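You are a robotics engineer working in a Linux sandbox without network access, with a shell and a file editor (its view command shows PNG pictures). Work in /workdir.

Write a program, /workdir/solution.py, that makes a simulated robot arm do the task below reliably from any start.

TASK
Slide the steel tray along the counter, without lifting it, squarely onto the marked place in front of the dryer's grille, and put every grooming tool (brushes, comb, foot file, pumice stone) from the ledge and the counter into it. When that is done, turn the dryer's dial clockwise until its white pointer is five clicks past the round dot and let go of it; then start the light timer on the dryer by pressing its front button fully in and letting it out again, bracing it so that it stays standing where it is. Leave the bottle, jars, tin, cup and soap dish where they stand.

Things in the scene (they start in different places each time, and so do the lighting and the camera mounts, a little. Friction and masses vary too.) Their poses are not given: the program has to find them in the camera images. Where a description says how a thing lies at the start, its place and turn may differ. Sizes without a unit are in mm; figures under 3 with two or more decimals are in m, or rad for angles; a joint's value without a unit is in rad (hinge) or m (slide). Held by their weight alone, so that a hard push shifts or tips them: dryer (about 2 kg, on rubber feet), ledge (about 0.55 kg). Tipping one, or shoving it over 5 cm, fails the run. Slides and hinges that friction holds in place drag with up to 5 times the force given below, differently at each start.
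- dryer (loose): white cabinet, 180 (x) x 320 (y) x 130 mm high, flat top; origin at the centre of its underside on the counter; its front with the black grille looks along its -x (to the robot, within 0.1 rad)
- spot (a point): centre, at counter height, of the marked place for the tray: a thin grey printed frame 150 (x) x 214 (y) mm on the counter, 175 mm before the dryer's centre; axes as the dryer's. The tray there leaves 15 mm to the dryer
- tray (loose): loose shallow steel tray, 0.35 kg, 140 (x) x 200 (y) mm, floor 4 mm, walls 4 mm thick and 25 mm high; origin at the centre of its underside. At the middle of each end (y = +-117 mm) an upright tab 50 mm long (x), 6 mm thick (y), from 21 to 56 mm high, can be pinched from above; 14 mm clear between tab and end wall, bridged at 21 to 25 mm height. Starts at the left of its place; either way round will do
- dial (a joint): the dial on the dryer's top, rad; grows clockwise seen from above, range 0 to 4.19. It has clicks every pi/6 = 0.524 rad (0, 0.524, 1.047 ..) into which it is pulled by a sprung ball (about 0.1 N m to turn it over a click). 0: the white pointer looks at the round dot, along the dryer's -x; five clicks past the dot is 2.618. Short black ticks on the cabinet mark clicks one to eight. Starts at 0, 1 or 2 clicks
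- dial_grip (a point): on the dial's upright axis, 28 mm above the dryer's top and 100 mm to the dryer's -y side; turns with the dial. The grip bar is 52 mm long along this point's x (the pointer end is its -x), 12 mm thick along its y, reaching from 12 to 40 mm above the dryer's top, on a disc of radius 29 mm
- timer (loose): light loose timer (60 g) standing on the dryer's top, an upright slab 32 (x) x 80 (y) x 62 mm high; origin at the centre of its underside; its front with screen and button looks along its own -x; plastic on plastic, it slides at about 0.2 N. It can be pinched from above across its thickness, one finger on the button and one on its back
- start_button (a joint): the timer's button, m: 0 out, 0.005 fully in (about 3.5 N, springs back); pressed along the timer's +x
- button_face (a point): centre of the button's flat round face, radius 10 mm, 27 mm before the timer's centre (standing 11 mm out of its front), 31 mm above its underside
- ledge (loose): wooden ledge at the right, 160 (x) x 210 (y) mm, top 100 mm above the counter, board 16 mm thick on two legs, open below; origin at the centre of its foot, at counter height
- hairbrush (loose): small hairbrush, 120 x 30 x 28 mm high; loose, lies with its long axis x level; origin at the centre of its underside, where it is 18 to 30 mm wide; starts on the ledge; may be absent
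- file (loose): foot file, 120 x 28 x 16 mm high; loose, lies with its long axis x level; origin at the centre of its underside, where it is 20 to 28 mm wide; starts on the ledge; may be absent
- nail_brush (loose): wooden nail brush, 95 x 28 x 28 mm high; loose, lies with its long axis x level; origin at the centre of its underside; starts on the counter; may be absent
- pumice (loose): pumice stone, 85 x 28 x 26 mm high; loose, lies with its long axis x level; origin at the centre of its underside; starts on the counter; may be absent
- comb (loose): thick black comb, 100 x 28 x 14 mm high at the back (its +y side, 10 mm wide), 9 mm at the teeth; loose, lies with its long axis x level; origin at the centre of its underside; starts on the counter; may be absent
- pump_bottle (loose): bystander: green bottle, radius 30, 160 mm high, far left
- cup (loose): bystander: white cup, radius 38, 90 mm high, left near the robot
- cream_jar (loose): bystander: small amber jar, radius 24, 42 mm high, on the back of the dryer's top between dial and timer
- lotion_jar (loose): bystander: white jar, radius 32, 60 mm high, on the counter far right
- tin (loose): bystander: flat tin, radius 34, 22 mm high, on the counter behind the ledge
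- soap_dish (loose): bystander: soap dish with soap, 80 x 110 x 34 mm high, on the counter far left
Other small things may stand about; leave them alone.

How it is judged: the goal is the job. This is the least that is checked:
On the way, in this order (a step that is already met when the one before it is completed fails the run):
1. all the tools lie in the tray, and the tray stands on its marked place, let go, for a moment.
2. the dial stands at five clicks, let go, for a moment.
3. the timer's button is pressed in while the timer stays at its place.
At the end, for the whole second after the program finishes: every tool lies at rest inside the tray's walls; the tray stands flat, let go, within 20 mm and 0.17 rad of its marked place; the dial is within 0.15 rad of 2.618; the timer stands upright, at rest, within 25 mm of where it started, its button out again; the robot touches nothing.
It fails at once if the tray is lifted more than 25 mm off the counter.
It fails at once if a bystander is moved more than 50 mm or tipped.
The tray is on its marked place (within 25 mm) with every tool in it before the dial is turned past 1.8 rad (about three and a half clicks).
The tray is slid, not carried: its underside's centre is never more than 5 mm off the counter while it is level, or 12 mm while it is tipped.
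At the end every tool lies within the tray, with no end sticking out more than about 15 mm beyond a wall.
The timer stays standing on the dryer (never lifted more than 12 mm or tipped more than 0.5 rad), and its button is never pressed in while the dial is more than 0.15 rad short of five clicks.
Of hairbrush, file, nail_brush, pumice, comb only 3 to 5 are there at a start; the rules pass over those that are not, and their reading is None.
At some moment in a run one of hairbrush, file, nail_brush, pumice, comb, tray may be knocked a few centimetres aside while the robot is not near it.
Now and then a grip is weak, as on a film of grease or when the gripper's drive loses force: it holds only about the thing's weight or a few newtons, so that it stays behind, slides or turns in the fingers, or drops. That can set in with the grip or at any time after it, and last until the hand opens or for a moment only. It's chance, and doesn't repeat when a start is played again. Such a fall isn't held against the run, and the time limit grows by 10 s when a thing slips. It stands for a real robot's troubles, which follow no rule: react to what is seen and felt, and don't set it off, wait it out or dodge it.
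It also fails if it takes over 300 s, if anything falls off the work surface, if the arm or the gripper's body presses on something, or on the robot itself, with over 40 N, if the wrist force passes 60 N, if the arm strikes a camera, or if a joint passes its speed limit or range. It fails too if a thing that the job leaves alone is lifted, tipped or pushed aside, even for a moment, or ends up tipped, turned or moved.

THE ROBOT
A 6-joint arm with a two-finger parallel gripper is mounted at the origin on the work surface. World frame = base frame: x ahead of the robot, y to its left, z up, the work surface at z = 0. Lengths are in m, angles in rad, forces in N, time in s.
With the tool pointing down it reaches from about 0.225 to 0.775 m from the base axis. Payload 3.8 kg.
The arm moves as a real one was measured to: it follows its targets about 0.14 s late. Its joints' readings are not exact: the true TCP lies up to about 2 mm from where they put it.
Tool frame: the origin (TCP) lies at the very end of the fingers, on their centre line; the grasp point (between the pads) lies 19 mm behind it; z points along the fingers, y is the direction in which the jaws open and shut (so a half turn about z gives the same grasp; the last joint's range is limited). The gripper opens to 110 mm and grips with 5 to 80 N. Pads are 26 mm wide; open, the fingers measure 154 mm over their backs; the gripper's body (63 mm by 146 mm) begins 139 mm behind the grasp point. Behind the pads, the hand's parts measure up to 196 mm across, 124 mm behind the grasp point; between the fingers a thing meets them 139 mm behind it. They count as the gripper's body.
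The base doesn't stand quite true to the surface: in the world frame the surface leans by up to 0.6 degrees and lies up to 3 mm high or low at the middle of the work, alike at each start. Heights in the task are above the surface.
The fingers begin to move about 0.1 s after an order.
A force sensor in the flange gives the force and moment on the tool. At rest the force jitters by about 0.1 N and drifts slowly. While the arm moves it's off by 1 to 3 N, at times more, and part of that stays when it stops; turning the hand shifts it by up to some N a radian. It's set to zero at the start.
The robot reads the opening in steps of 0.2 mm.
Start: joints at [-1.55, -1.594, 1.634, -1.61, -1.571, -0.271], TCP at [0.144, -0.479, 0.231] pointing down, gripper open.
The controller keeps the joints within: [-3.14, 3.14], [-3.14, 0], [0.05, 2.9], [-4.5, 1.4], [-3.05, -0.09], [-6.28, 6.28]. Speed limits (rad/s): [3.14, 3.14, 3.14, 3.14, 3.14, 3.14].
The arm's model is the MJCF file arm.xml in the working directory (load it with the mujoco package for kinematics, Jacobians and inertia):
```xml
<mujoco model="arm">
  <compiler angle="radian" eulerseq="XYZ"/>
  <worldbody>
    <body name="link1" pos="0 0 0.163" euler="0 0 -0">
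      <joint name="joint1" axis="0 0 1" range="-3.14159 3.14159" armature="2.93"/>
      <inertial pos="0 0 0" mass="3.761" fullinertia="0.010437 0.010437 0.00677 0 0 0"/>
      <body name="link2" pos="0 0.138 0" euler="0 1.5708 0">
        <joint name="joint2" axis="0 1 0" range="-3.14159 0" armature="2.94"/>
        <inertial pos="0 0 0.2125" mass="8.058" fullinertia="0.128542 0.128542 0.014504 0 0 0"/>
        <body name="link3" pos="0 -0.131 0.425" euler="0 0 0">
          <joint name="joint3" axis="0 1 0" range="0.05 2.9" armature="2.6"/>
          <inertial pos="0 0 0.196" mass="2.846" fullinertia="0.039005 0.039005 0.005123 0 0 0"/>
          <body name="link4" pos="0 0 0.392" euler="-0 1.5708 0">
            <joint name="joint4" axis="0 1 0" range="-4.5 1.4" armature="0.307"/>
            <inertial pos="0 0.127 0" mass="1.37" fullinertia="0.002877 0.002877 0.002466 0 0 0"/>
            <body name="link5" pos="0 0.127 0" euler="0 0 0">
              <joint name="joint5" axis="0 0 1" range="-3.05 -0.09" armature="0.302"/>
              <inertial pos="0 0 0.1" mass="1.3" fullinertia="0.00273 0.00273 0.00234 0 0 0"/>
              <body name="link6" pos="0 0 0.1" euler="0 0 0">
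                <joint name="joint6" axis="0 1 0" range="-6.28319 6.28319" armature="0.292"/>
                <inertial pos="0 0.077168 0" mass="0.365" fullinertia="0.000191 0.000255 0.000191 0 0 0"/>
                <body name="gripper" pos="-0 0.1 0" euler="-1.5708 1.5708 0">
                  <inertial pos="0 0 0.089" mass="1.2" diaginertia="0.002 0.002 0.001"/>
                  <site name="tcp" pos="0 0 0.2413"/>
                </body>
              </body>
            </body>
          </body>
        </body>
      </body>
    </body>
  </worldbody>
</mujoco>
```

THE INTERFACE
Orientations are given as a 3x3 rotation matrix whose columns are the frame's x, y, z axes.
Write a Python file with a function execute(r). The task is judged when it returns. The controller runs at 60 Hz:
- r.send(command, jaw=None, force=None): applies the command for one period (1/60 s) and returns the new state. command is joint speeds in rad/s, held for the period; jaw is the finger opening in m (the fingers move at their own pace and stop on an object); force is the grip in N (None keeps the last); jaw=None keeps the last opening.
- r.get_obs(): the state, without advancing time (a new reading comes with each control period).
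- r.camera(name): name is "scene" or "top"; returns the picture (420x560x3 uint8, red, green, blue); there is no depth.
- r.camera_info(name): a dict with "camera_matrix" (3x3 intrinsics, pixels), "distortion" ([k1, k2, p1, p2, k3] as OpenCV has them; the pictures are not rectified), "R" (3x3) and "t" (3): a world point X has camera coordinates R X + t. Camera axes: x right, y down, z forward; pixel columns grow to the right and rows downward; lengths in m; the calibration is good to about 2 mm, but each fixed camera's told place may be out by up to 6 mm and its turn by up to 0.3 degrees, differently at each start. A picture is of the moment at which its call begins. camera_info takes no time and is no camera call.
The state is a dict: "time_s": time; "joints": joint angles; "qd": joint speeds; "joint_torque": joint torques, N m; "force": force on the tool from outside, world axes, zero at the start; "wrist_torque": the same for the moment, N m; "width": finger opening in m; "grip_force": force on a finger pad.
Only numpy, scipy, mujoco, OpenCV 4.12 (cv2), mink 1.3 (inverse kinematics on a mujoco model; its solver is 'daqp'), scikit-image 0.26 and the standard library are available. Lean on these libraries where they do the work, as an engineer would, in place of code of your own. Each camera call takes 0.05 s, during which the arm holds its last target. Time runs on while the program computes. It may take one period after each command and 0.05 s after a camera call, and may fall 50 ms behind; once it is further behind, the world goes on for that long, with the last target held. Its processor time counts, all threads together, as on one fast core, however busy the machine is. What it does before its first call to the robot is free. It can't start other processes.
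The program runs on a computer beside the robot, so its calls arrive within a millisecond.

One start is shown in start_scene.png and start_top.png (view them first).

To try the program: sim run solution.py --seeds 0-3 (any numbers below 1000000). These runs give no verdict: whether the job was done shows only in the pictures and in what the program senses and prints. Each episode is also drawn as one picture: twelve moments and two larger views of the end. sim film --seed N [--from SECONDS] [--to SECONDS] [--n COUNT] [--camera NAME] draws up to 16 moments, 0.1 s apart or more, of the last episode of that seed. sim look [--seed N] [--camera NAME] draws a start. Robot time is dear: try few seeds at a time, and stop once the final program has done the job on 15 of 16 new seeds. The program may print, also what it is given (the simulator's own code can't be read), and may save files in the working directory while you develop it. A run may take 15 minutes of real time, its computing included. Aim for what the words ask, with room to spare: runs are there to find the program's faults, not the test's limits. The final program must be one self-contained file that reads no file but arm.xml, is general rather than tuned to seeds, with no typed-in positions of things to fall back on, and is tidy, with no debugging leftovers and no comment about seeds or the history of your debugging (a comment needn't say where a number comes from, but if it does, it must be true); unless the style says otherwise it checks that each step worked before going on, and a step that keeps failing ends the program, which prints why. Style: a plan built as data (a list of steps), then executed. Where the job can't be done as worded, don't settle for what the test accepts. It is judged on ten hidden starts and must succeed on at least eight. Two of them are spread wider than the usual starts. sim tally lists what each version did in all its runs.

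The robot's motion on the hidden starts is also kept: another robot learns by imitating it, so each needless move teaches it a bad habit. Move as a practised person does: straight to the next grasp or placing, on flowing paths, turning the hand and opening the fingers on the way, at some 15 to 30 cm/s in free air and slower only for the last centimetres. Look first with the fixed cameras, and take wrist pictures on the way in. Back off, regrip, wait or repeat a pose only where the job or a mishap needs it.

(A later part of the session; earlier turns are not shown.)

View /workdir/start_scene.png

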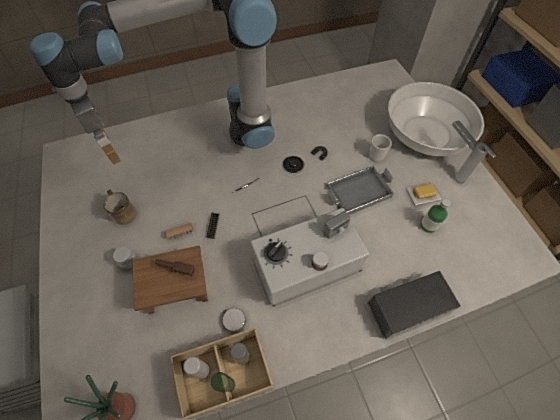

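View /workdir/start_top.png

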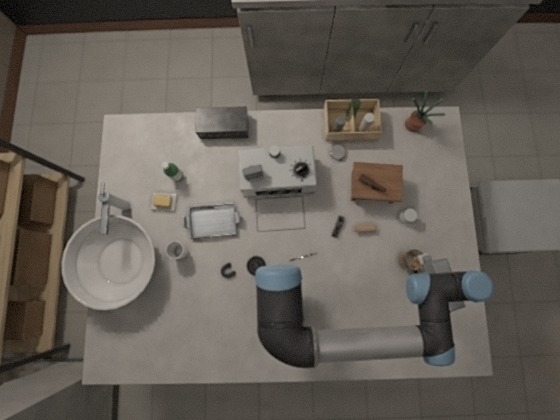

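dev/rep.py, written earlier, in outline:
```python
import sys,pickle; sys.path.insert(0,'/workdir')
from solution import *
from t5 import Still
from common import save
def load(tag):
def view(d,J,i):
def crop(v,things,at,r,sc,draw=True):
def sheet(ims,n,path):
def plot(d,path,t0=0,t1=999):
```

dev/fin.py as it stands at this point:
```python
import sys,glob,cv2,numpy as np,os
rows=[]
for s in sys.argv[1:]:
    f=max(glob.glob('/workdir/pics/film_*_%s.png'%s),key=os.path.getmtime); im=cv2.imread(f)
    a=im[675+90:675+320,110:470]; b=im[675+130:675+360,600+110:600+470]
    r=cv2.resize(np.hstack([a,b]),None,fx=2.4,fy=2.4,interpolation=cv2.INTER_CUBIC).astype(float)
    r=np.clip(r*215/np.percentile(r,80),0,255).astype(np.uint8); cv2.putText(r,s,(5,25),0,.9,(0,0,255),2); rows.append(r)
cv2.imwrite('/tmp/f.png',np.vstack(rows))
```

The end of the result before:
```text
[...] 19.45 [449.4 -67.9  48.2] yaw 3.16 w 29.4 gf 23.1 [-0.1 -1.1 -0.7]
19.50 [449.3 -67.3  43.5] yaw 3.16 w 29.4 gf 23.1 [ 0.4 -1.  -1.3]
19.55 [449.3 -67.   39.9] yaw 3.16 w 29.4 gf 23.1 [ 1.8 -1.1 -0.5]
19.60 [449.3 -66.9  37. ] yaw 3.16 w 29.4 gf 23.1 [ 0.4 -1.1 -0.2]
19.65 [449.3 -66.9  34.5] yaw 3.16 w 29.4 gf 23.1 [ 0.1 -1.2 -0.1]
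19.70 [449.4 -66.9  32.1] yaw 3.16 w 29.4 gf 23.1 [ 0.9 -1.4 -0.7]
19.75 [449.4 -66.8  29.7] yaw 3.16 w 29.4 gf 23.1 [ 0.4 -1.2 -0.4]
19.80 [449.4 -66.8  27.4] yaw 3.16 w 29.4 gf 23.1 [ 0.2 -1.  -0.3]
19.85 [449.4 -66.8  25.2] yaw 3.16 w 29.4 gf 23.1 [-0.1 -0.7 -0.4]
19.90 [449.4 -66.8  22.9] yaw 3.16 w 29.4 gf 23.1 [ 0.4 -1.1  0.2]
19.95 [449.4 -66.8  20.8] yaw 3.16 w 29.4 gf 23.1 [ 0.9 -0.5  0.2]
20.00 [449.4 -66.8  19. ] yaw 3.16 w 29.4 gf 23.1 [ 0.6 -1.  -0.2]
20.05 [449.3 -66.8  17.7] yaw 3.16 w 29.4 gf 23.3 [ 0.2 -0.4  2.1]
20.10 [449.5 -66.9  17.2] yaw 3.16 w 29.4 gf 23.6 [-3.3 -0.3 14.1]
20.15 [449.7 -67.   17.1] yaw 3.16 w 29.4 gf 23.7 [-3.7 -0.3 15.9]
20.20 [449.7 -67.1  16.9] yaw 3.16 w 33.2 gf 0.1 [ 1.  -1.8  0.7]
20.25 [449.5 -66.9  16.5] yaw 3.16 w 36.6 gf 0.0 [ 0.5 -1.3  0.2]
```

```bash
cd /workdir && export OPENBLAS_NUM_THREADS=1 OMP_NUM_THREADS=1 && cat > dev/tilt2.py <<'E'
from rep import *
for tag in sys.argv[1:]:
  d,J=load(tag); S=J.scene; print(tag)
  for c in d['calls']:
    if c['name']!='tray' or c['nv']<2: continue
    S.things={k:Thing(k,p,z) for k,(p,z) in c['things'].items()}
    V=[view(d,J,i) for i in range(c['pic']-2,c['pic'])]
    r=S.refine(S['tray'],V,5,STARTS['tray'])
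    out=['%.1f tray d %s sh %.2f vis %.2f'%(c['t'],((r.thing.pose-S['tray'].pose)*1000).round(1),r.share,r.visible)] if r else []
    for n in S.tools:
        if S[n].z==TRAY_FLOOR:
            q=S.refine(S[n],V,4,LENGTHWISE)
            if q: out.append('%s %s'%(n,((q.thing.pose-S[n].pose)[:2]*1000).round(0)))
    print('  ',' '.join(out))
E
python dev/tilt2.py 2993 9470 4623 3473 5460
```

```text
2993
   10.1 tray d [  0.5  -3.4 -19.7] sh 0.11 vis 0.97
   16.6 tray d [  0.6  -3.7 -14.2] sh 0.17 vis 0.89 hairbrush [ 7. -2.]
   22.8 tray d [  0.3  -3.6 -12.8] sh 0.24 vis 0.89 hairbrush [ 9. -2.] pumice [ 7. -0.]
   27.9 tray d [ -7.1  -3.9 -22.5] sh 0.13 vis 0.78 hairbrush [-3. -5.] pumice [ 5. -3.] nail_brush [ 4. -3.]
   35.4 tray d [  0.7  -2.9 -15.2] sh 0.31 vis 0.89 hairbrush [3. 8.] pumice [8. 0.] nail_brush [ 2. -3.]
9470
   12.3 tray d [ 1.1 -1.  -6.9] sh 0.23 vis 0.88
   17.9 tray d [ 3.3 -0.9  3.4] sh 0.34 vis 0.95 file [ 1. -0.]
   22.9 tray d [ 2.1 -1.1 11.6] sh 0.32 vis 0.95 file [ 2. -0.] pumice [ 2. -4.]
   28.1 tray d [  4.4  -1.8 -11.1] sh 0.30 vis 0.80 file [-0. -0.] pumice [11. -7.] nail_brush [-6. -1.]
   37.6 tray d [ 5.6 -1.5  3.9] sh 0.35 vis 0.95 file [1. 0.] pumice [ 2. -5.] nail_brush [-6.  0.]
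4623
   10.5 tray d [ -0.5  -2.4 -14.9] sh 0.53 vis 1.00
   17.2 tray d [ 1.3 -3.4  6.4] sh 0.49 vis 0.94 file [ 2. -2.]
   23.3 tray d [  0.9  -2.2 -15.1] sh 0.43 vis 0.88 file [ 2. -1.] hairbrush [ 2. -1.]
   28.8 tray d [ -1.5   3.1 -10.2] sh 0.64 vis 0.75 file [-0. -3.] hairbrush [-0. -0.] comb [ 1. -3.]
   37.6 tray d [ 0.9 -1.9 -2.3] sh 0.70 vis 0.88 file [ 1. -2.] hairbrush [ 8. -3.] comb [ 2. -3.]
3473
   10.6 tray d [  0.7   0.6 -12.6] sh 0.36 vis 0.97
   16.5 tray d [  0.7   0.8 -12.8] sh 0.37 vis 0.92 file [1. 3.]
   22.8 tray d [  0.9   0.7 -10. ] sh 0.41 vis 0.84 file [1. 3.] hairbrush [5. 1.]
   28.1 tray d [ -1.3   0.7 -10.7] sh 0.22 vis 0.74 file [3. 2.] hairbrush [6. 1.] nail_brush [2. 2.]
   36.6 tray d [ -0.1   1.1 -18.7] sh 0.48 vis 0.84 file [-7.  9.] hairbrush [4. 1.] nail_brush [3. 2.]
5460
   11.3 tray d [  1.3  -3.  -16.9] sh 0.46 vis 1.00
   14.1 tray d [  1.3  -2.9 -17.4] sh 0.47 vis 1.00
   19.9 tray d [  1.1  -2.4 -19.3] sh 0.44 vis 0.93 file [0. 1.]
   25.3 tray d [  1.3  -3.9 -19.5] sh 0.49 vis 0.87 file [1. 0.] hairbrush [2. 1.]
   31.1 tray d [  1.2  -4.4 -23. ] sh 0.47 vis 0.53 file [2. 1.] hairbrush [3. 1.] comb [ 6. -0.]
   37.5 tray d [  0.7  -3.2 -20.5] sh 0.53 vis 0.87 file [1. 0.] hairbrush [3. 1.] comb [ 5. -2.] pumice [2. 6.]
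   43.3 tray d [ -0.   -5.2 -18. ] sh 0.61 vis 0.72 file [1. 0.] hairbrush [5. 2.] comb [4. 5.] pumice [1. 5.] nail_brush [3. 2.]
   51.7 tray d [  0.9  -1.  -18.3] sh 0.51 vis 0.84 file [3. 4.] hairbrush [ 2. -0.] comb [5. 4.] pumice [2. 6.] nail_brush [7. 2.]
```

```bash
cd /workdir && sim run solution.py --seeds 208-211 2>&1 | tail -70; python dev/fin.py 208 209 210 211
```

View /tmp/f.png

```text
seed 208: ran (20.39 s, 4.84 s of it while the program computed)
  peaks (forces smoothed over 0.04 s; joint_speed as a share of its limit): {'wrist_N': 2.29, 'joint_speed': 0.32}
  printed:
      9.4 s  could not slide the tray onto its place: the fingers did not close on the tray's tab
     11.8 s  could not slide the tray onto its place: the fingers did not close on the tray's tab
     14.2 s  could not slide the tray onto its place: the fingers did not close on the tray's tab
     16.7 s  could not slide the tray onto its place: the fingers did not close on the tray's tab
     19.1 s  could not slide the tray onto its place: the fingers did not close on the tray's tab
    Giving up after 5 tries to slide the tray onto its place.
seed 209: ran (50.21 s, 3.14 s of it while the program computed)
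  peaks (forces smoothed over 0.04 s; joint_speed as a share of its limit): {'wrist_N': 7.25, 'joint_speed': 0.56}
  printed:
      9.1 s  done: slide the tray onto its place
     14.9 s  done: put the file in the tray
     21.2 s  done: put the hairbrush in the tray
     26.3 s  done: put the comb in the tray
     31.5 s  done: put the pumice in the tray
     38.0 s  done: put the nail_brush in the tray
     42.7 s  done: turn the dial to five clicks
     47.0 s  done: start the timer
     48.8 s  done: withdraw and check
seed 210: ran (38.03 s, 3.13 s of it while the program computed)
  peaks (forces smoothed over 0.04 s; joint_speed as a share of its limit): {'wrist_N': 2.58, 'joint_speed': 0.41}
  printed:
      9.3 s  done: slide the tray onto its place
     15.0 s  done: put the file in the tray
     21.5 s  done: put the hairbrush in the tray
     26.5 s  done: put the nail_brush in the tray
     31.1 s  done: turn the dial to five clicks
     34.7 s  done: start the timer
     36.6 s  done: withdraw and check
seed 211: ran (4.39 s, 2.89 s of it while the program computed)
  peaks (forces smoothed over 0.04 s; joint_speed as a share of its limit): {'wrist_N': 0.03, 'joint_speed': 0.0}
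  printed:
    Giving up before starting: three or more tools must be there, but ['hairbrush', 'nail_brush'] are seen.
seed 208 drawn, picture: /workdir/pics/film_132_208.png
seed 209 drawn, picture: /workdir/pics/film_132_209.png
seed 210 drawn, picture: /workdir/pics/film_132_210.png
4 run
Traceback (most recent call last):
  File "/workdir/dev/fin.py", line 4, in <module>
    f=max(glob.glob('/workdir/pics/film_*_%s.png'%s),key=os.path.getmtime); im=cv2.imread(f)
ValueError: max() iterable argument is empty
```

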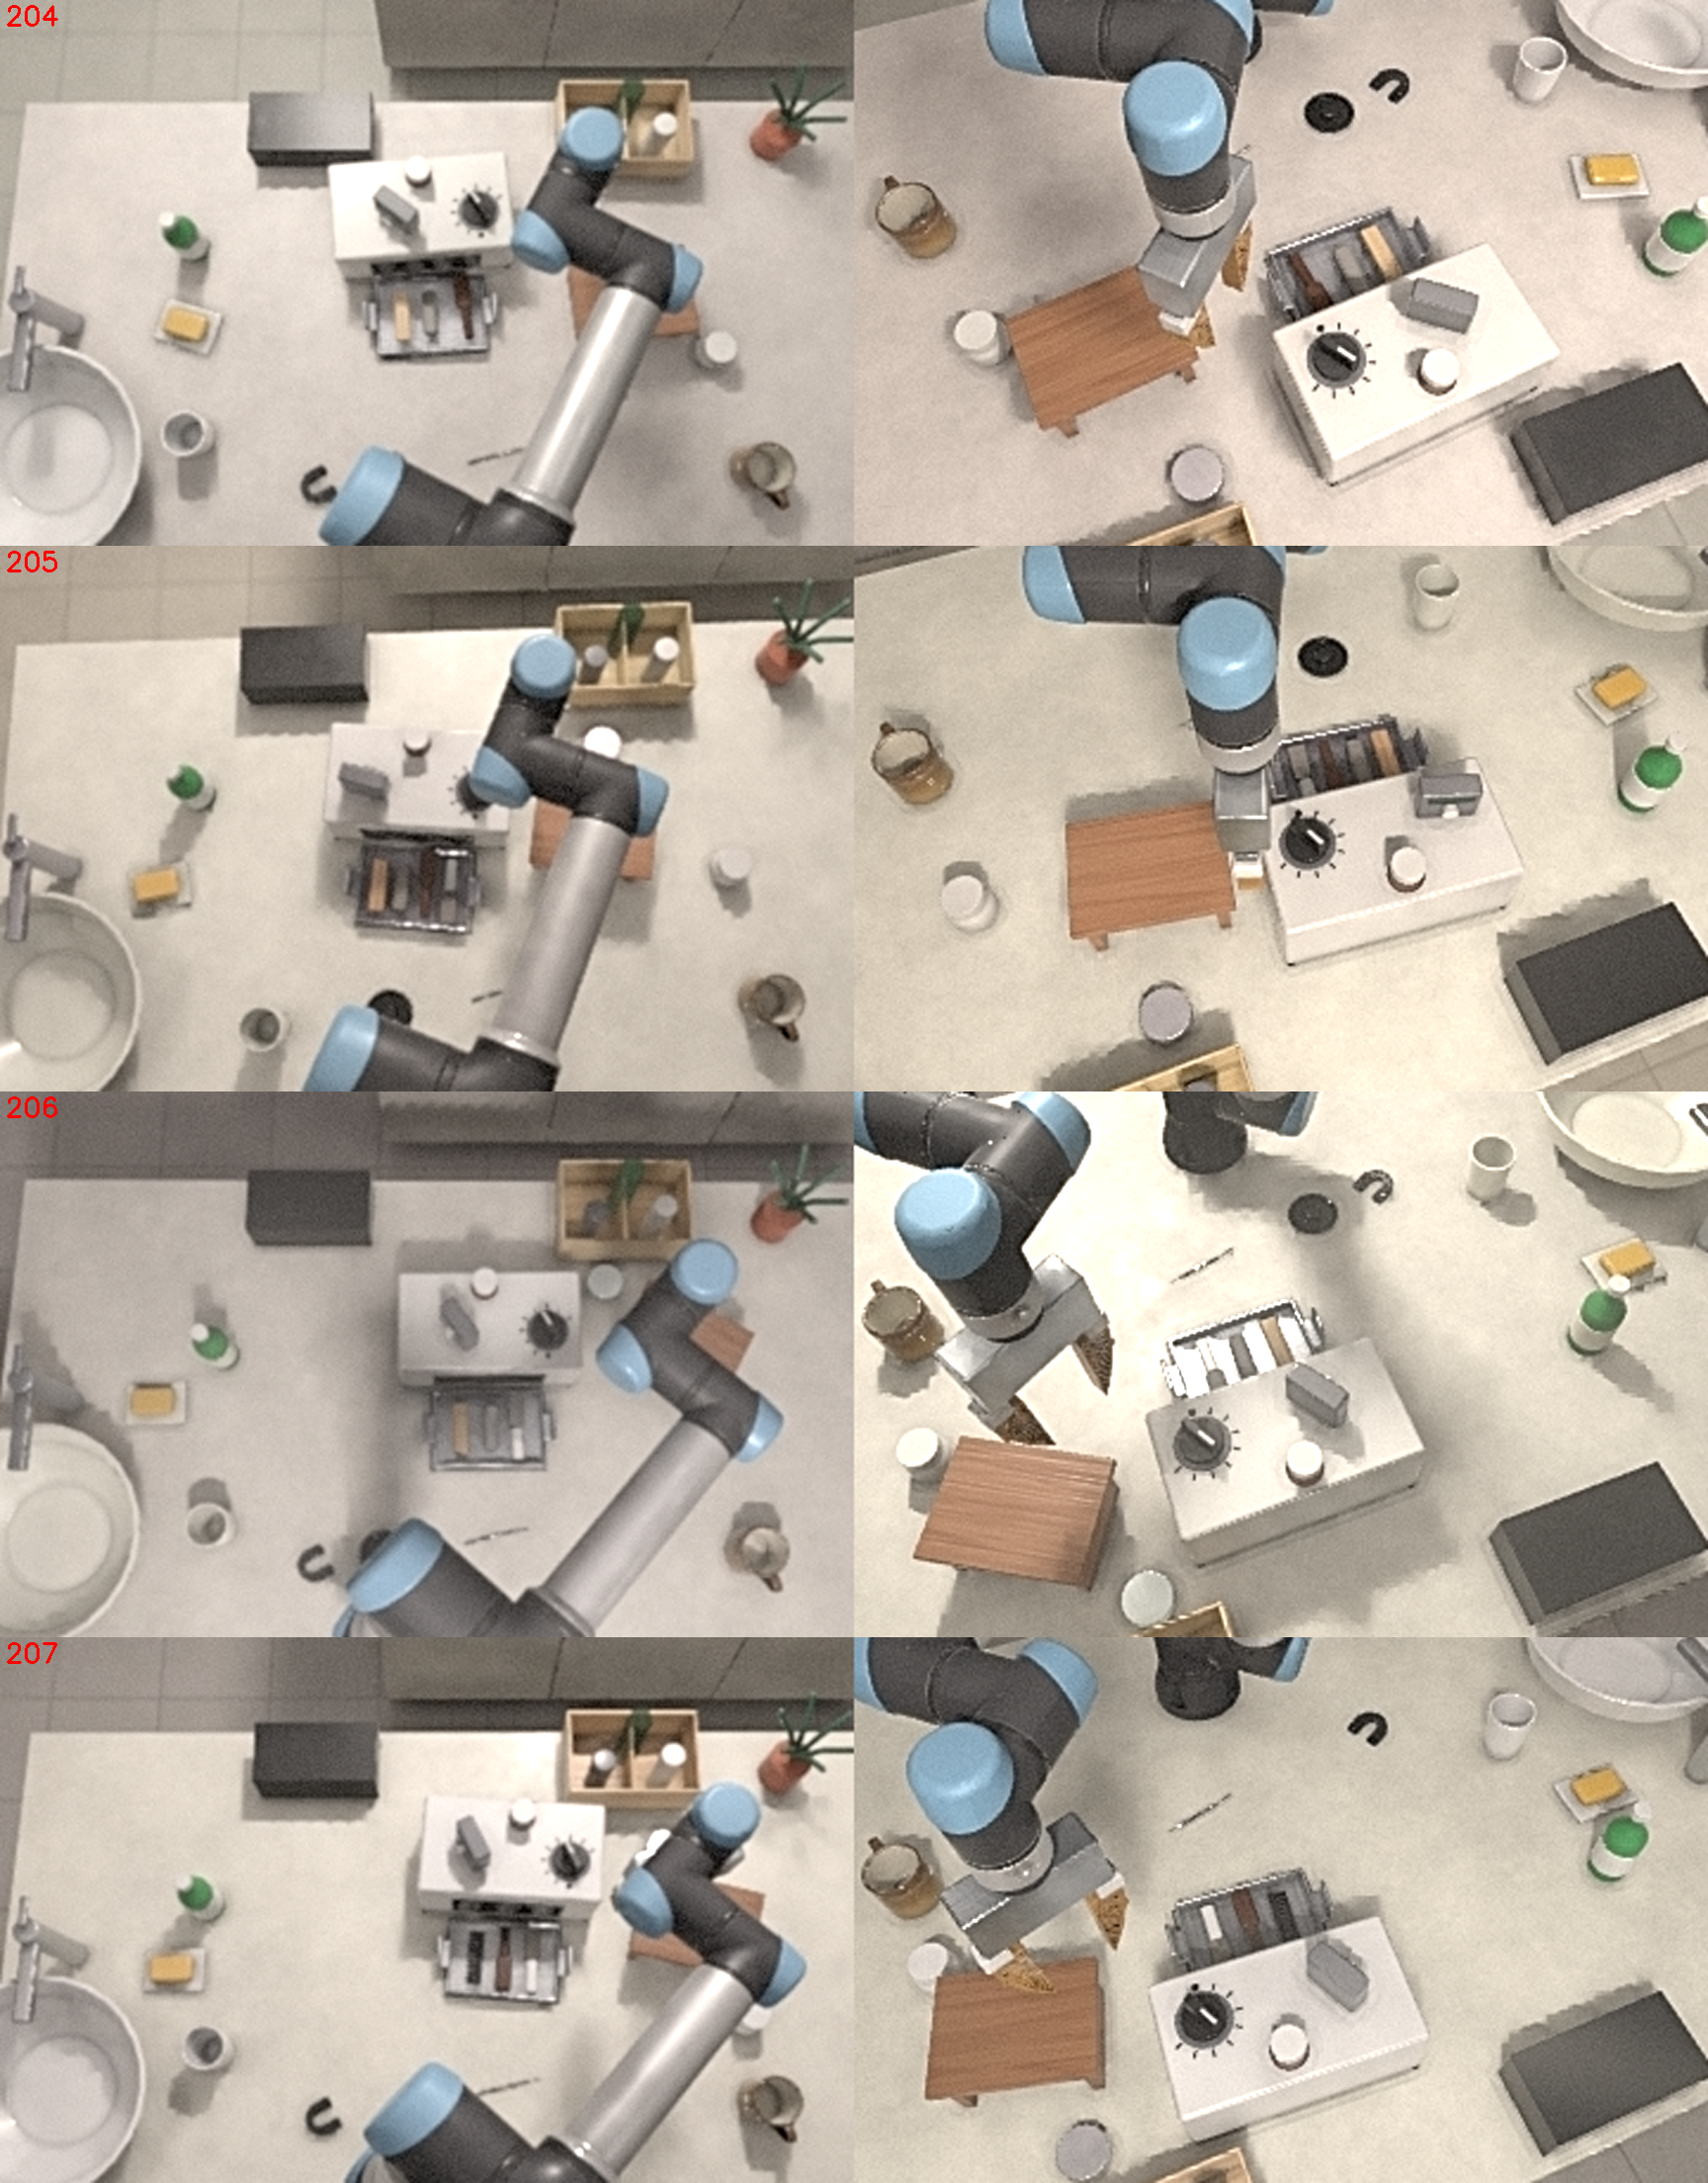

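```bash
cd /workdir && export OPENBLAS_NUM_THREADS=1 OMP_NUM_THREADS=1 && sim run dev/wrap.py --seeds 208,211 2>&1 | tail -30; python dev/fin.py 208 209 210; cat dev/st3.py dev/mon.py dev/why.py; ls data | head -200 | tr '\n' ' '; ls dev
```

View /tmp/f.png

```text
seed 208: ran (20.08 s, 4.43 s of it while the program computed)
  peaks (forces smoothed over 0.04 s; joint_speed as a share of its limit): {'wrist_N': 2.29, 'joint_speed': 0.32}
  printed:
      9.1 s  could not slide the tray onto its place: the fingers did not close on the tray's tab
     11.5 s  could not slide the tray onto its place: the fingers did not close on the tray's tab
     13.9 s  could not slide the tray onto its place: the fingers did not close on the tray's tab
     16.3 s  could not slide the tray onto its place: the fingers did not close on the tray's tab
     18.7 s  could not slide the tray onto its place: the fingers did not close on the tray's tab
    Giving up after 5 tries to slide the tray onto its place.
    log 9017
seed 211: ran (4.22 s, 2.62 s of it while the program computed)
  peaks (forces smoothed over 0.04 s; joint_speed as a share of its limit): {'wrist_N': 0.03, 'joint_speed': 0.0}
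  printed:
    Giving up before starting: three or more tools must be there, but ['hairbrush', 'nail_brush'] are seen.
    log 4818
seed 208 drawn, picture: /workdir/pics/film_134_208.png
2 run
import sys,glob,pickle,time; sys.path.insert(0,'/workdir')
from solution import *
from t5 import Still
from multiprocessing import Pool
from st2 import T
T['g055']['pumice']=T['g055'].pop('comb')
O={x[0][-8:-4]:x[2] for x in pickle.load(open('dev/st0.pkl','rb'))}
for x in pickle.load(open('dev/st1.pkl','rb')):
    t=x[0][-8:-4]; O[t]=x[2]; T[t]={n:x[2][n].pose[:2] for n in x[2].tools}
T['g088']['hairbrush']=0; T['g107']['pumice']=0
def one(f):
    d=pickle.load(open(f,'rb')); J=Job(Still(d)); t=time.process_time(); V=J.look(shots=2); S=J.scene; tag=f[-8:-4]; S.survey(V,J.arm.hand()); S.last_seen={}; t=time.process_time()-t
    if tag in T:
        if set(S.tools)!=set(T[tag]): print(tag,'missing',set(T[tag])-set(S.tools),'extra',[(n,S[n].pose.round(2)) for n in set(S.tools)-set(T[tag])])
        for n,th in S.things.items():
            if n in O[tag].things:
                o=O[tag][n]; dd=np.linalg.norm(o.pose[:2]-th.pose[:2]); a=abs(wrap(o.pose[2]-th.pose[2],th.shape.period or 1e-9))
                if dd>(.012 if n in BYSTANDERS else .004) or a>.1: print(tag,n,'differs %.3f %.2f'%(dd,a),o.pose.round(2),th.pose.round(2))
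    return f,t,S,V
if __name__=='__main__':
    R=Pool(4).map(one,sorted(glob.glob('data/[gr]*.pkl'))); pickle.dump(R,open('/tmp/st.pkl','wb')); print('time',np.percentile([r[1] for r in R],[0,50,100]))
import sys,pickle; sys.path.insert(0,'/workdir')
from rep import *
R=pickle.load(open('/tmp/st.pkl','rb'))
R=[x for x in R if x[0][-8:-4] in sys.argv[2:]] if sys.argv[1]=='-' else R[int(sys.argv[1]):int(sys.argv[2])]
ims=[]
for f,_,S,V in R:
  for v in (V if sys.argv[1]=='-' else V[int(sys.argv[3]):][:1]):
    sc=3 if sys.argv[1]=='-' else 1.4
    c=v.camera.project(np.array([.45,-.02,0])).astype(int)-[175,105]
    a=cv2.resize(v.rgb[c[1]:c[1]+210,c[0]:c[0]+340]*190,None,fx=sc,fy=sc,interpolation=cv2.INTER_CUBIC)
    for t in S.things.values():
        if t.name in('dryer','dial'): continue
        fs=t.shape.tops if t.name in TOOLS+('timer',) else t.shape.tops[-1:] if t.name!='tray' else t.shape.tops[1:5]
        for k in fs:
            p=t.to_world(t.shape.corners[t.shape.faces[k]])
            cv2.polylines(a,[((v.camera.project(p)-c+.5)*sc*16-8).astype(np.int32)],1,(255,0,0) if t.name in TOOLS else (0,0,255),1,8,4)
    cv2.putText(a,f[-8:-4]+' %d'%S.clicks,(3,15),0,.6,(255,255,0),2); ims.append(a)
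sheet(ims,2 if sys.argv[1]=='-' else 4,'/tmp/c.png')
import sys,pickle; sys.path.insert(0,'/workdir')
from rep import *
R={x[0][-8:-4]:x for x in pickle.load(open('/tmp/st.pkl','rb'))}; tag,n=sys.argv[1:3]
_,_,S,V=R[tag]; S.things.pop(n,None); ims=[]
def acc(r):
    e=S.refine(r.thing,V,0,[(-.015,0,0),(.015,0,0)]); a=S.is_new_tool(r,V)
    print(r.thing.pose.round(3),'sh %.2f g %d rest %.2f vis %.2f l %.2f ends %.2f'%(r.share,r.gain,r.rest,r.visible,r.lightness,e.gain/r.gain),r.colours.mean(1),warmth(r.colours),is_tool(r),a)
    ims.extend(crop(v,[r.thing],r.thing.origin,24,10) for v in V); return a
S.find_tool(n,V,[.1 if n in('file','hairbrush') else 0.],(.26,.72,-.58,S['soap_dish'].pose[1]),acc)
if ims: sheet(ims,4,'/tmp/c.png')
g000.pkl g001.pkl g002.pkl g003.pkl g004.pkl g005.pkl g006.pkl g007.pkl g008.pkl g009.pkl g010.pkl g011.pkl g012.pkl g013.pkl g014.pkl g015.pkl g016.pkl g017.pkl g018.pkl g019.pkl g032.pkl g033.pkl g034.pkl g035.pkl g036.pkl g037.pkl g038.pkl g039.pkl g040.pkl g041.pkl g042.pkl g043.pkl g044.pkl g045.pkl g046.pkl g047.pkl g048.pkl g049.pkl g050.pkl g051.pkl g052.pkl g053.pkl g054.pkl g055.pkl g056.pkl g057.pkl g058.pkl g059.pkl g060.pkl g061.pkl g062.pkl g063.pkl g064.pkl g065.pkl g066.pkl g067.pkl g068.pkl g069.pkl g070.pkl g071.pkl g072.pkl g073.pkl g074.pkl g075.pkl g076.pkl g077.pkl g078.pkl g079.pkl g080.pkl g081.pkl g082.pkl g083.pkl g084.pkl g085.pkl g086.pkl g087.pkl g088.pkl g089.pkl g090.pkl g091.pkl g092.pkl g093.pkl g094.pkl g095.pkl g096.pkl g097.pkl g098.pkl g099.pkl g100.pkl g101.pkl g102.pkl g103.pkl g104.pkl g105.pkl g106.pkl g107.pkl g108.pkl g109.pkl g110.pkl g111.pkl r2541.pkl r2993.pkl r3229.pkl r3473.pkl r4347.pkl r4623.pkl r4818.pkl r5460.pkl r5740.pkl r5907.pkl r6010.pkl r6659.pkl r8228.pkl r9017.pkl r9470.pkl r9569.pkl before_tidy.py
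common.py
cor.py
cr.py
dif.py
dry.py
e1.py
e10.py
e11.py
e12.py
e13.py
e14.py
e15.py
e16.py
e17.py
e18.py
e19.py
e2.py
e3.py
e4.py
e5.py
e6.py
e7.py
e8.py
e9.py
ed.py
ends.py
explore.pkl
explore.py
fake.py
fin.py
grab.py
lay.py
miss.py
mon.py
p1.py
pk.py
rep.py
ser.py
st.py
st0.pkl
st1.pkl
st2.py
st3.py
t1.py
t2.py
t3.py
t4.py
t5.py
tilt.py
tilt2.py
tr.py
v1.py
v2.py
v3.py
why.py
wrap.py
z.py
```

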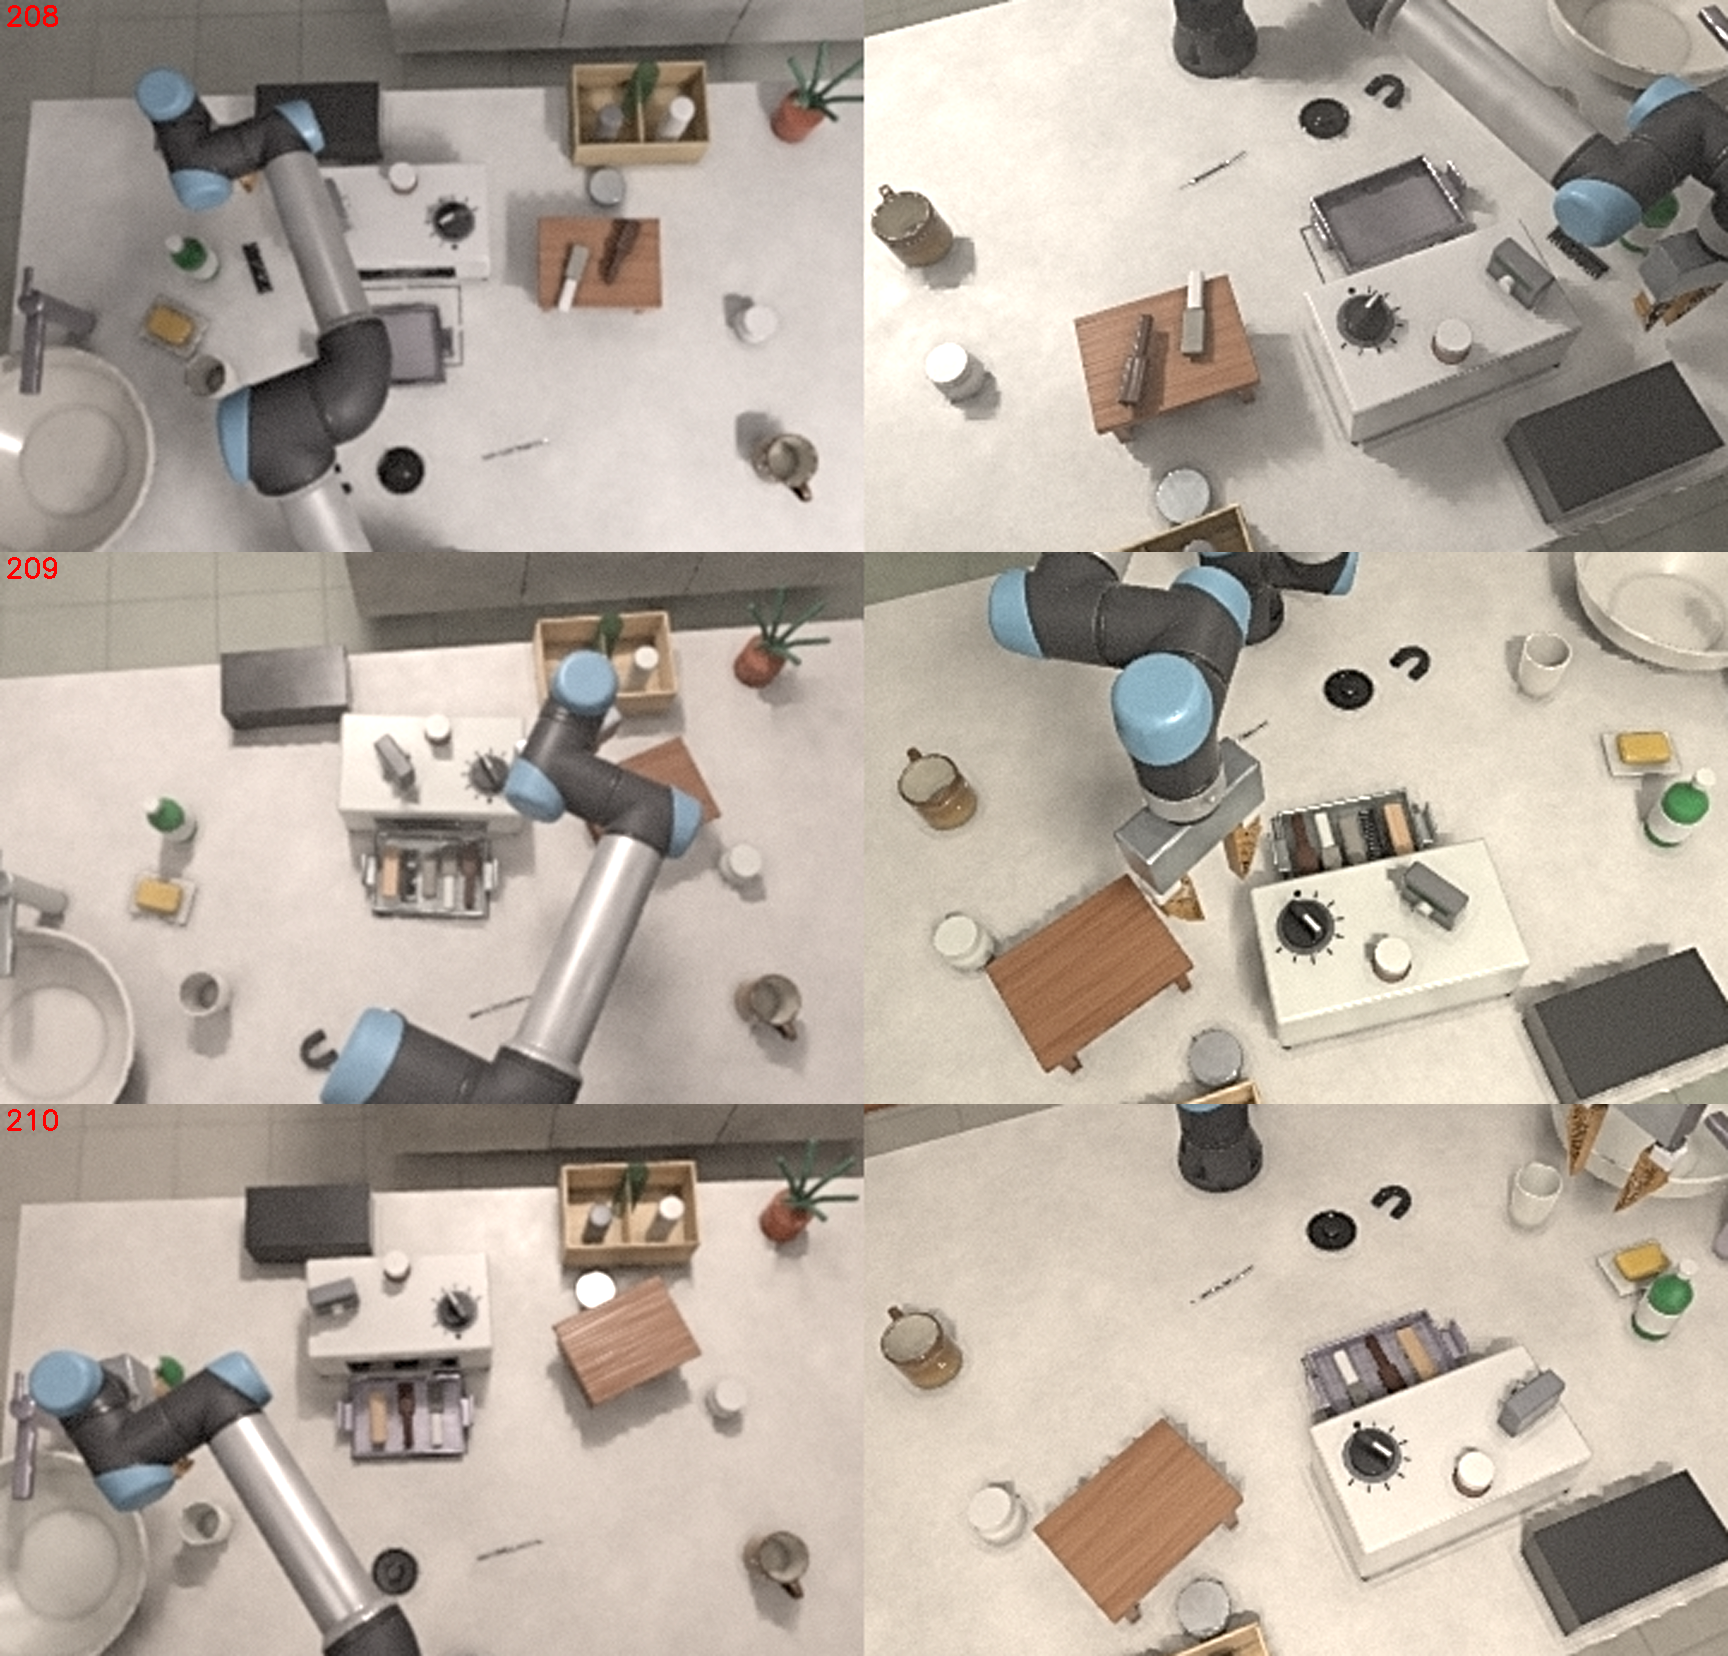

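```bash
cd /workdir && export OPENBLAS_NUM_THREADS=1 OMP_NUM_THREADS=1 && sed -i "s#sorted(glob.glob('data/\[gr\]\*.pkl'))#sorted(f for f in glob.glob('data/[gr]*.pkl') if len(sys.argv)<2 or f[-8:-4] in sys.argv)#" dev/st3.py && python dev/st3.py 9017 4818 && for n in comb pumice file; do echo $n; python dev/why.py 4818 $n; done; python dev/mon.py - 9017 4818
```

View /tmp/c.png

```text
time [5.31457185 5.48485196 5.65513207]
comb
pumice
[ 0.25  -0.52   2.822] sh 0.35 g 789 rest 1.11 vis 1.00 l 0.68 ends 0.93 [0.64422276] [0.07668112] False False
[ 0.525 -0.504  2.558] sh 0.25 g 300 rest 0.62 vis 1.00 l 0.87 ends 0.70 [0.79446935] [-0.00055902] False False
file
```

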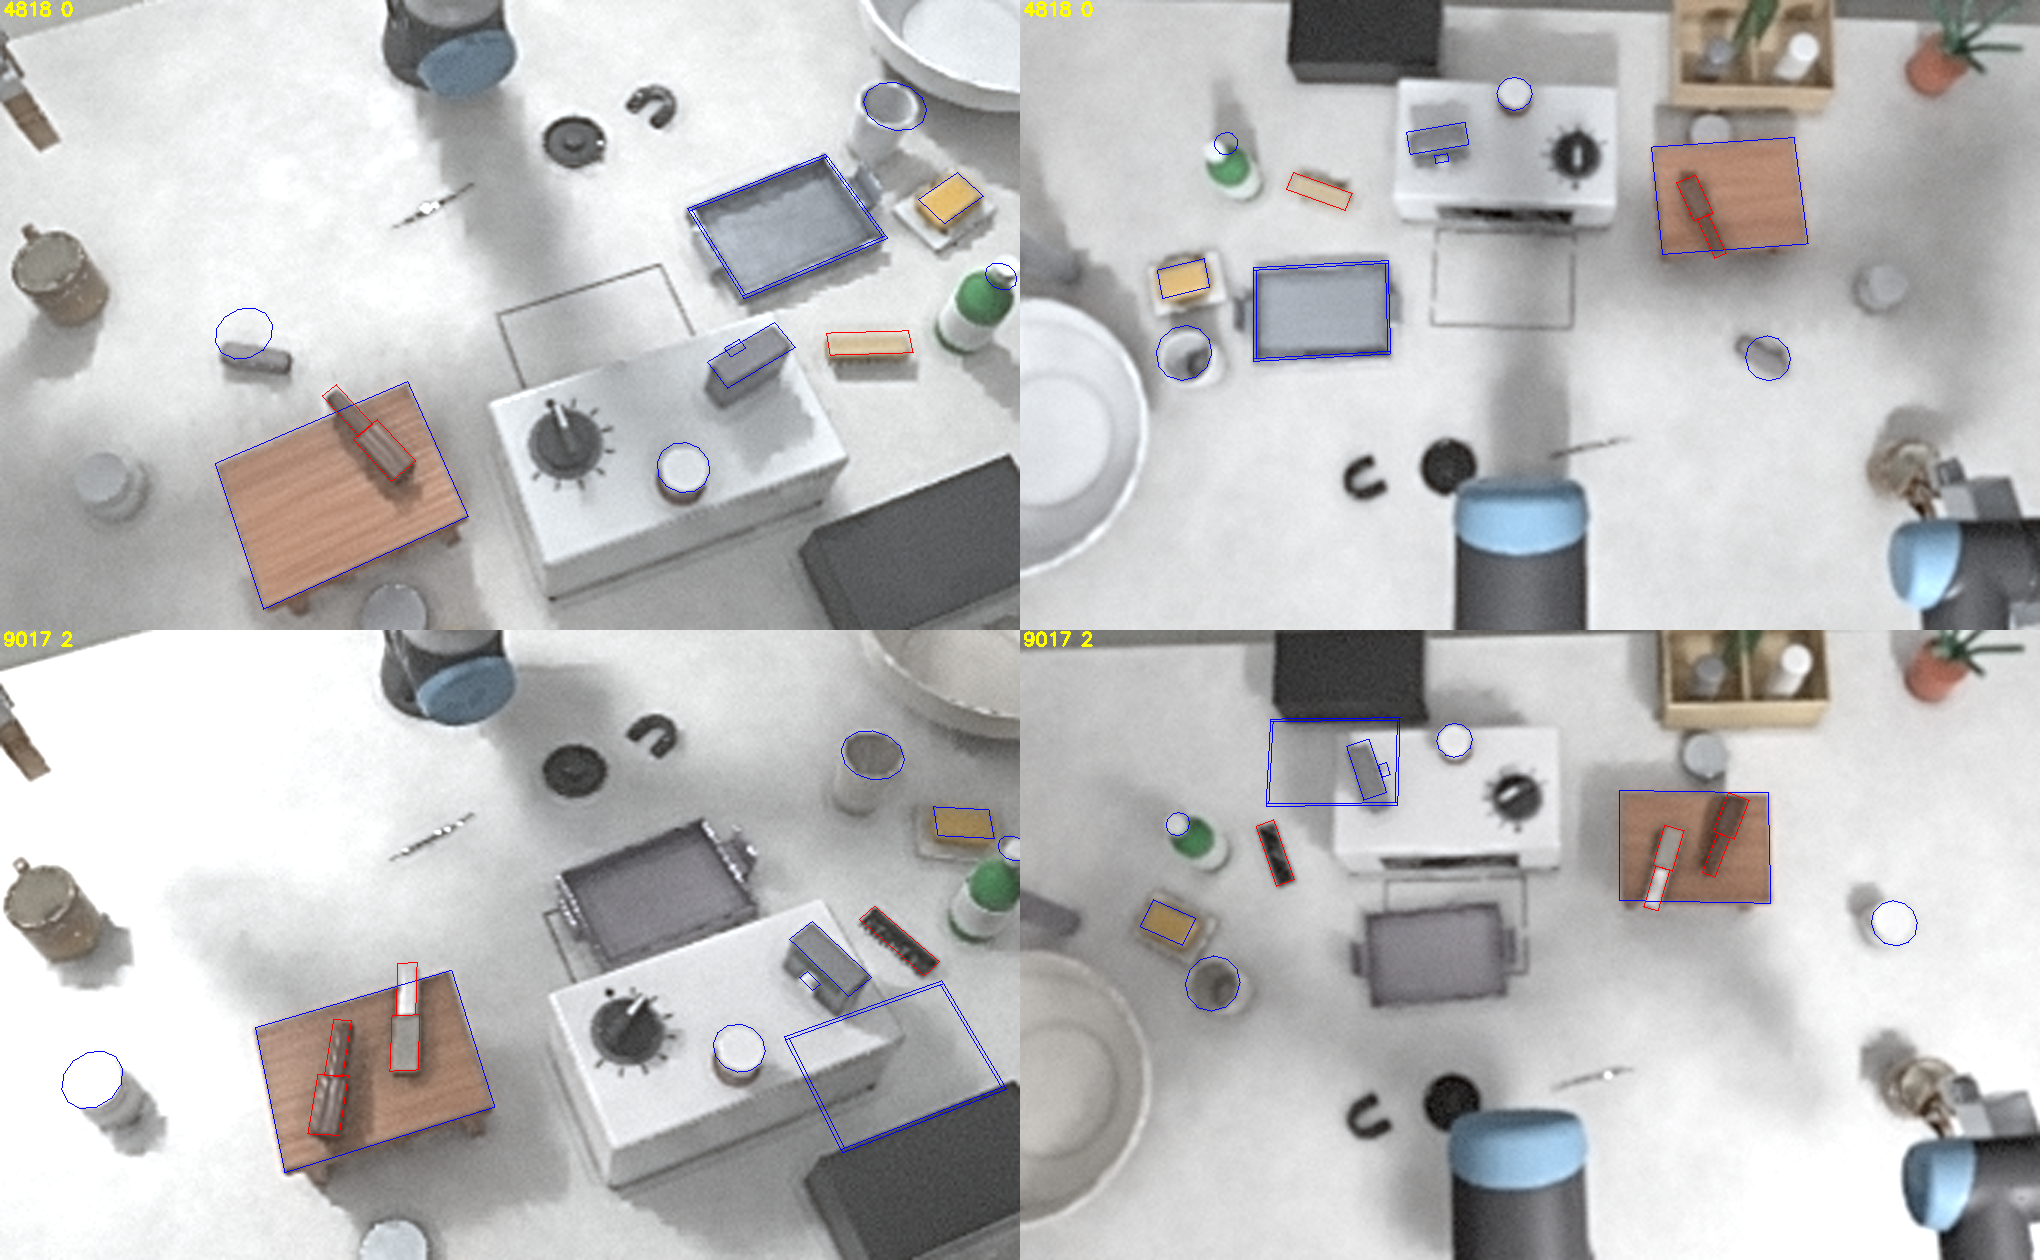

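```bash
cd /workdir && export OPENBLAS_NUM_THREADS=1 OMP_NUM_THREADS=1 && python dev/st3.py >/dev/null; cp /tmp/st.pkl dev/st4.pkl; cat > dev/dist.py <<'E'
import sys,pickle; sys.path.insert(0,'/workdir')
from rep import *
R=[x for x in pickle.load(open('/tmp/st.pkl','rb')) if x[0][-8:-4] not in('9017','4818')]
np.set_printoptions(precision=2,suppress=True,linewidth=200)
for n in SHAPES:
    P=np.array([S[n].pose for _,_,S,_ in R if n in S.things])
    if len(P): print('%-12s'%n,len(P),'x',np.percentile(P[:,0],[0,5,50,95,100]),'y',np.percentile(P[:,1],[0,5,50,95,100]),'yaw',np.percentile(wrap(P[:,2],np.pi),[0,5,95,100]))
print(np.sort([S['tray'].pose[1]-S.spot.pose[1] for _,_,S,_ in R]))
print(np.sort([S['ledge'].pose[1]-S.spot.pose[1] for _,_,S,_ in R])[-10:])
print(np.sort([S['lotion_jar'].pose[1]-S['ledge'].pose[1] for _,_,S,_ in R])[-10:])
print(np.sort([S['soap_dish'].pose[1]-max(S[n].pose[1] for n in S.tools) for _,_,S,_ in R])[:10])
E
python dev/dist.py
cat > dev/jar.py <<'E'
import sys,pickle; sys.path.insert(0,'/workdir')
from rep import *
from multiprocessing import Pool
def one(x):
    f,_,S,V=x; S.things.pop('pumice',None); true=S.things.pop('lotion_jar'); out=[]
    x0,x1,y0,y1=WORK_AREA
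    for sc,t in candidates('lotion_jar',V,(x0+.04,x1-.1,y0,S['ledge'].pose[1]),0.,S.others(),4,S.clear_of(list(S.things),.025)):
        r=S.refine(t,V,2)
        if r: out.append((f[-8:-4],np.linalg.norm(r.thing.pose[:2]-true.pose[:2])<.012,np.linalg.norm(r.thing.pose[:2]-true.pose[:2]),sc,r.share,r.gain,r.rest,r.lightness,r.visible,*r.thing.pose[:2]))
    return out
if __name__=='__main__':
    O=sum(Pool(4).map(one,pickle.load(open('/tmp/st.pkl','rb'))),[]); pickle.dump(O,open('/tmp/jar.pkl','wb'))
    np.set_printoptions(precision=2,suppress=True,linewidth=200)
    for k in (1,0):
        A=np.array([o[3:] for o in O if (o[1] if k else o[2]>.04) and o[0]!='4818']); print(len(A)); print(np.percentile(A,[0,3,10,50,90,97,100],axis=0))
    for o in O:
        if o[0]=='4818' or (o[2]>.04 and o[4]>.25): print(o[0],np.array(o[2:]))
E
python dev/jar.py
```

```text
dryer        114 x [0.6  0.61 0.67 0.69 0.7 ] y [-0.11 -0.06  0.03  0.1   0.13] yaw [-0.11 -0.09  0.09  0.1 ]
dial         114 x [0.58 0.59 0.64 0.67 0.69] y [-0.21 -0.16 -0.07  0.    0.03] yaw [-1.16 -1.11  0.04  0.09]
timer        114 x [0.58 0.59 0.64 0.68 0.7 ] y [-0.04 -0.    0.1   0.19  0.21] yaw [-1.57 -1.43  1.2   1.5 ]
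ledge        114 x [0.48 0.49 0.56 0.62 0.64] y [-0.45 -0.44 -0.34 -0.24 -0.22] yaw [-0.62 -0.4   0.34  0.52]
tray         114 x [0.34 0.36 0.44 0.48 0.52] y [0.13 0.17 0.25 0.37 0.41] yaw [-0.15 -0.12  0.14  0.15]
hairbrush    97 x [0.44 0.46 0.54 0.6  0.63] y [-0.51 -0.45 -0.33 -0.23 -0.19] yaw [-1.33 -0.76  0.75  1.55]
file         90 x [0.46 0.47 0.54 0.6  0.62] y [-0.48 -0.44 -0.33 -0.2  -0.19] yaw [-1.12 -0.62  0.68  1.32]
comb         87 x [0.3  0.31 0.41 0.62 0.67] y [-0.46 -0.45 -0.27  0.39  0.44] yaw [-1.55 -1.18  1.28  1.57]
nail_brush   92 x [0.29 0.32 0.39 0.61 0.64] y [-0.46 -0.43 -0.29  0.39  0.44] yaw [-1.53 -1.42  1.3   1.4 ]
pumice       93 x [0.3  0.32 0.41 0.62 0.66] y [-0.47 -0.44 -0.24  0.39  0.41] yaw [-1.55 -1.36  1.46  1.56]
cream_jar    114 x [0.65 0.67 0.72 0.74 0.76] y [-0.12 -0.06  0.02  0.09  0.14] yaw [0. 0. 0. 0.]
lotion_jar   114 x [0.31 0.34 0.44 0.5  0.54] y [-0.64 -0.6  -0.52 -0.47 -0.46] yaw [0. 0. 0. 0.]
cup          114 x [0.18 0.21 0.3  0.35 0.37] y [0.29 0.31 0.41 0.46 0.46] yaw [0. 0. 0. 0.]
pump_bottle  114 x [0.56 0.58 0.62 0.66 0.68] y [0.42 0.43 0.47 0.51 0.51] yaw [0. 0. 0. 0.]
soap_dish    114 x [0.38 0.42 0.47 0.52 0.53] y [0.43 0.47 0.52 0.57 0.6 ] yaw [-0.47 -0.3   0.36  0.47]
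[0.08 0.08 0.09 0.1  0.12 0.12 0.12 0.13 0.13 0.13 0.14 0.14 0.14 0.15 0.15 0.15 0.16 0.16 0.16 0.16 0.17 0.17 0.17 0.17 0.17 0.18 0.18 0.18 0.19 0.19 0.19 0.19 0.2  0.2  0.2  0.2  0.2  0.2  0.2
 0.2  0.2  0.2  0.2  0.2  0.21 0.21 0.21 0.21 0.21 0.21 0.21 0.22 0.22 0.22 0.22 0.22 0.23 0.23 0.23 0.23 0.23 0.23 0.24 0.24 0.24 0.24 0.24 0.24 0.24 0.24 0.24 0.24 0.25 0.25 0.25 0.26 0.26 0.26
 0.26 0.26 0.26 0.27 0.27 0.27 0.29 0.29 0.29 0.29 0.29 0.3  0.3  0.3  0.31 0.31 0.31 0.31 0.32 0.32 0.32 0.32 0.32 0.32 0.33 0.33 0.33 0.34 0.34 0.35 0.36 0.39 0.39 0.41 0.42 0.45]
[-0.31 -0.3  -0.3  -0.3  -0.3  -0.3  -0.3  -0.3  -0.29 -0.24]
[-0.12 -0.11 -0.1  -0.1  -0.1  -0.1  -0.08 -0.05 -0.04 -0.03]
[0.05 0.08 0.09 0.1  0.1  0.1  0.11 0.11 0.11 0.11]
327
[[   0.11    0.13   93.32    0.33    0.9     0.78    0.31   -0.64]
 [   0.12    0.28  429.3     0.42    0.95    0.94    0.32   -0.62]
 [   0.14    0.37  579.83    0.48    1.      1.      0.4    -0.57]
 [   0.21    0.49 1031.61    0.62    1.06    1.      0.44   -0.52]
 [   0.34    0.58 1651.53    0.83    1.14    1.      0.5    -0.48]
 [   0.38    0.62 2030.93    0.94    1.15    1.      0.51   -0.47]
 [   0.41    0.68 2365.51    1.2     1.19    1.      0.54   -0.46]]
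107
[[   0.11   -1.9  -706.51    0.31    0.52    0.49    0.29   -0.61]
 [   0.11   -1.27 -490.83    0.37    0.6     0.81    0.29   -0.58]
 [   0.12   -0.4  -345.06    0.56    0.63    0.93    0.29   -0.56]
 [   0.15    0.05   86.23    1.15    0.76    1.      0.38   -0.51]
 [   0.2     0.28  773.13    1.62    0.93    1.      0.54   -0.36]
 [   0.22    0.34 1263.57    2.06    1.05    1.      0.64   -0.31]
 [   0.24    0.44 1499.76    2.23    1.15    1.      0.68   -0.28]]
g003 [  0.22   0.17   0.28 738.5    1.12   0.7    1.     0.33  -0.35]
g003 [   0.21    0.16    0.43 1264.52    0.97    0.7     1.      0.34   -0.36]
g006 [  0.05   0.11   0.25 393.62   0.8    0.69   1.     0.45  -0.51]
g009 [   0.06    0.24    0.44 1393.43    1.34    0.56    1.      0.48   -0.49]
g010 [  0.06   0.2    0.33 864.84   0.96   0.69   1.     0.47  -0.48]
g010 [  0.13   0.2    0.27 911.95   1.37   0.57   1.     0.29  -0.51]
g041 [  0.06   0.19   0.26 649.61   1.04   0.67   1.     0.37  -0.51]
g042 [  0.06   0.18   0.29 693.8    0.95   0.74   1.     0.45  -0.5 ]
g042 [  0.04   0.16   0.3  825.08   1.04   0.76   1.     0.44  -0.5 ]
g042 [  0.12   0.16   0.3  937.16   1.24   1.13   1.     0.3   -0.58]
g058 [  0.22   0.14   0.28 851.17   1.26   0.82   1.     0.29  -0.58]
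g078 [  0.18   0.17   0.29 697.54   1.06   0.77   1.     0.39  -0.36]
g093 [  0.16   0.13   0.25 833.27   1.34   0.63   1.     0.29  -0.52]
g107 [   0.06    0.22    0.28 1499.76    2.18    0.52    1.      0.36   -0.52]
4347 [  0.22   0.16   0.27 737.14   1.12   0.7    1.     0.33  -0.35]
4347 [   0.21    0.15    0.43 1266.43    0.96    0.7     1.      0.34   -0.36]
4818 [  0.21   0.21   0.23 303.14   0.54   1.     1.     0.5   -0.51]
4818 [  0.21   0.19   0.33 431.93   0.49   0.99   1.     0.5   -0.51]
4818 [  0.     0.17   0.32 925.97   1.15   0.71   1.     0.39  -0.34]
4818 [  0.23   0.16   0.15 463.22   1.48   0.72   1.     0.29  -0.54]
9017 [   0.06    0.15    0.34 1259.23    1.32    0.61    1.      0.52   -0.48]
```

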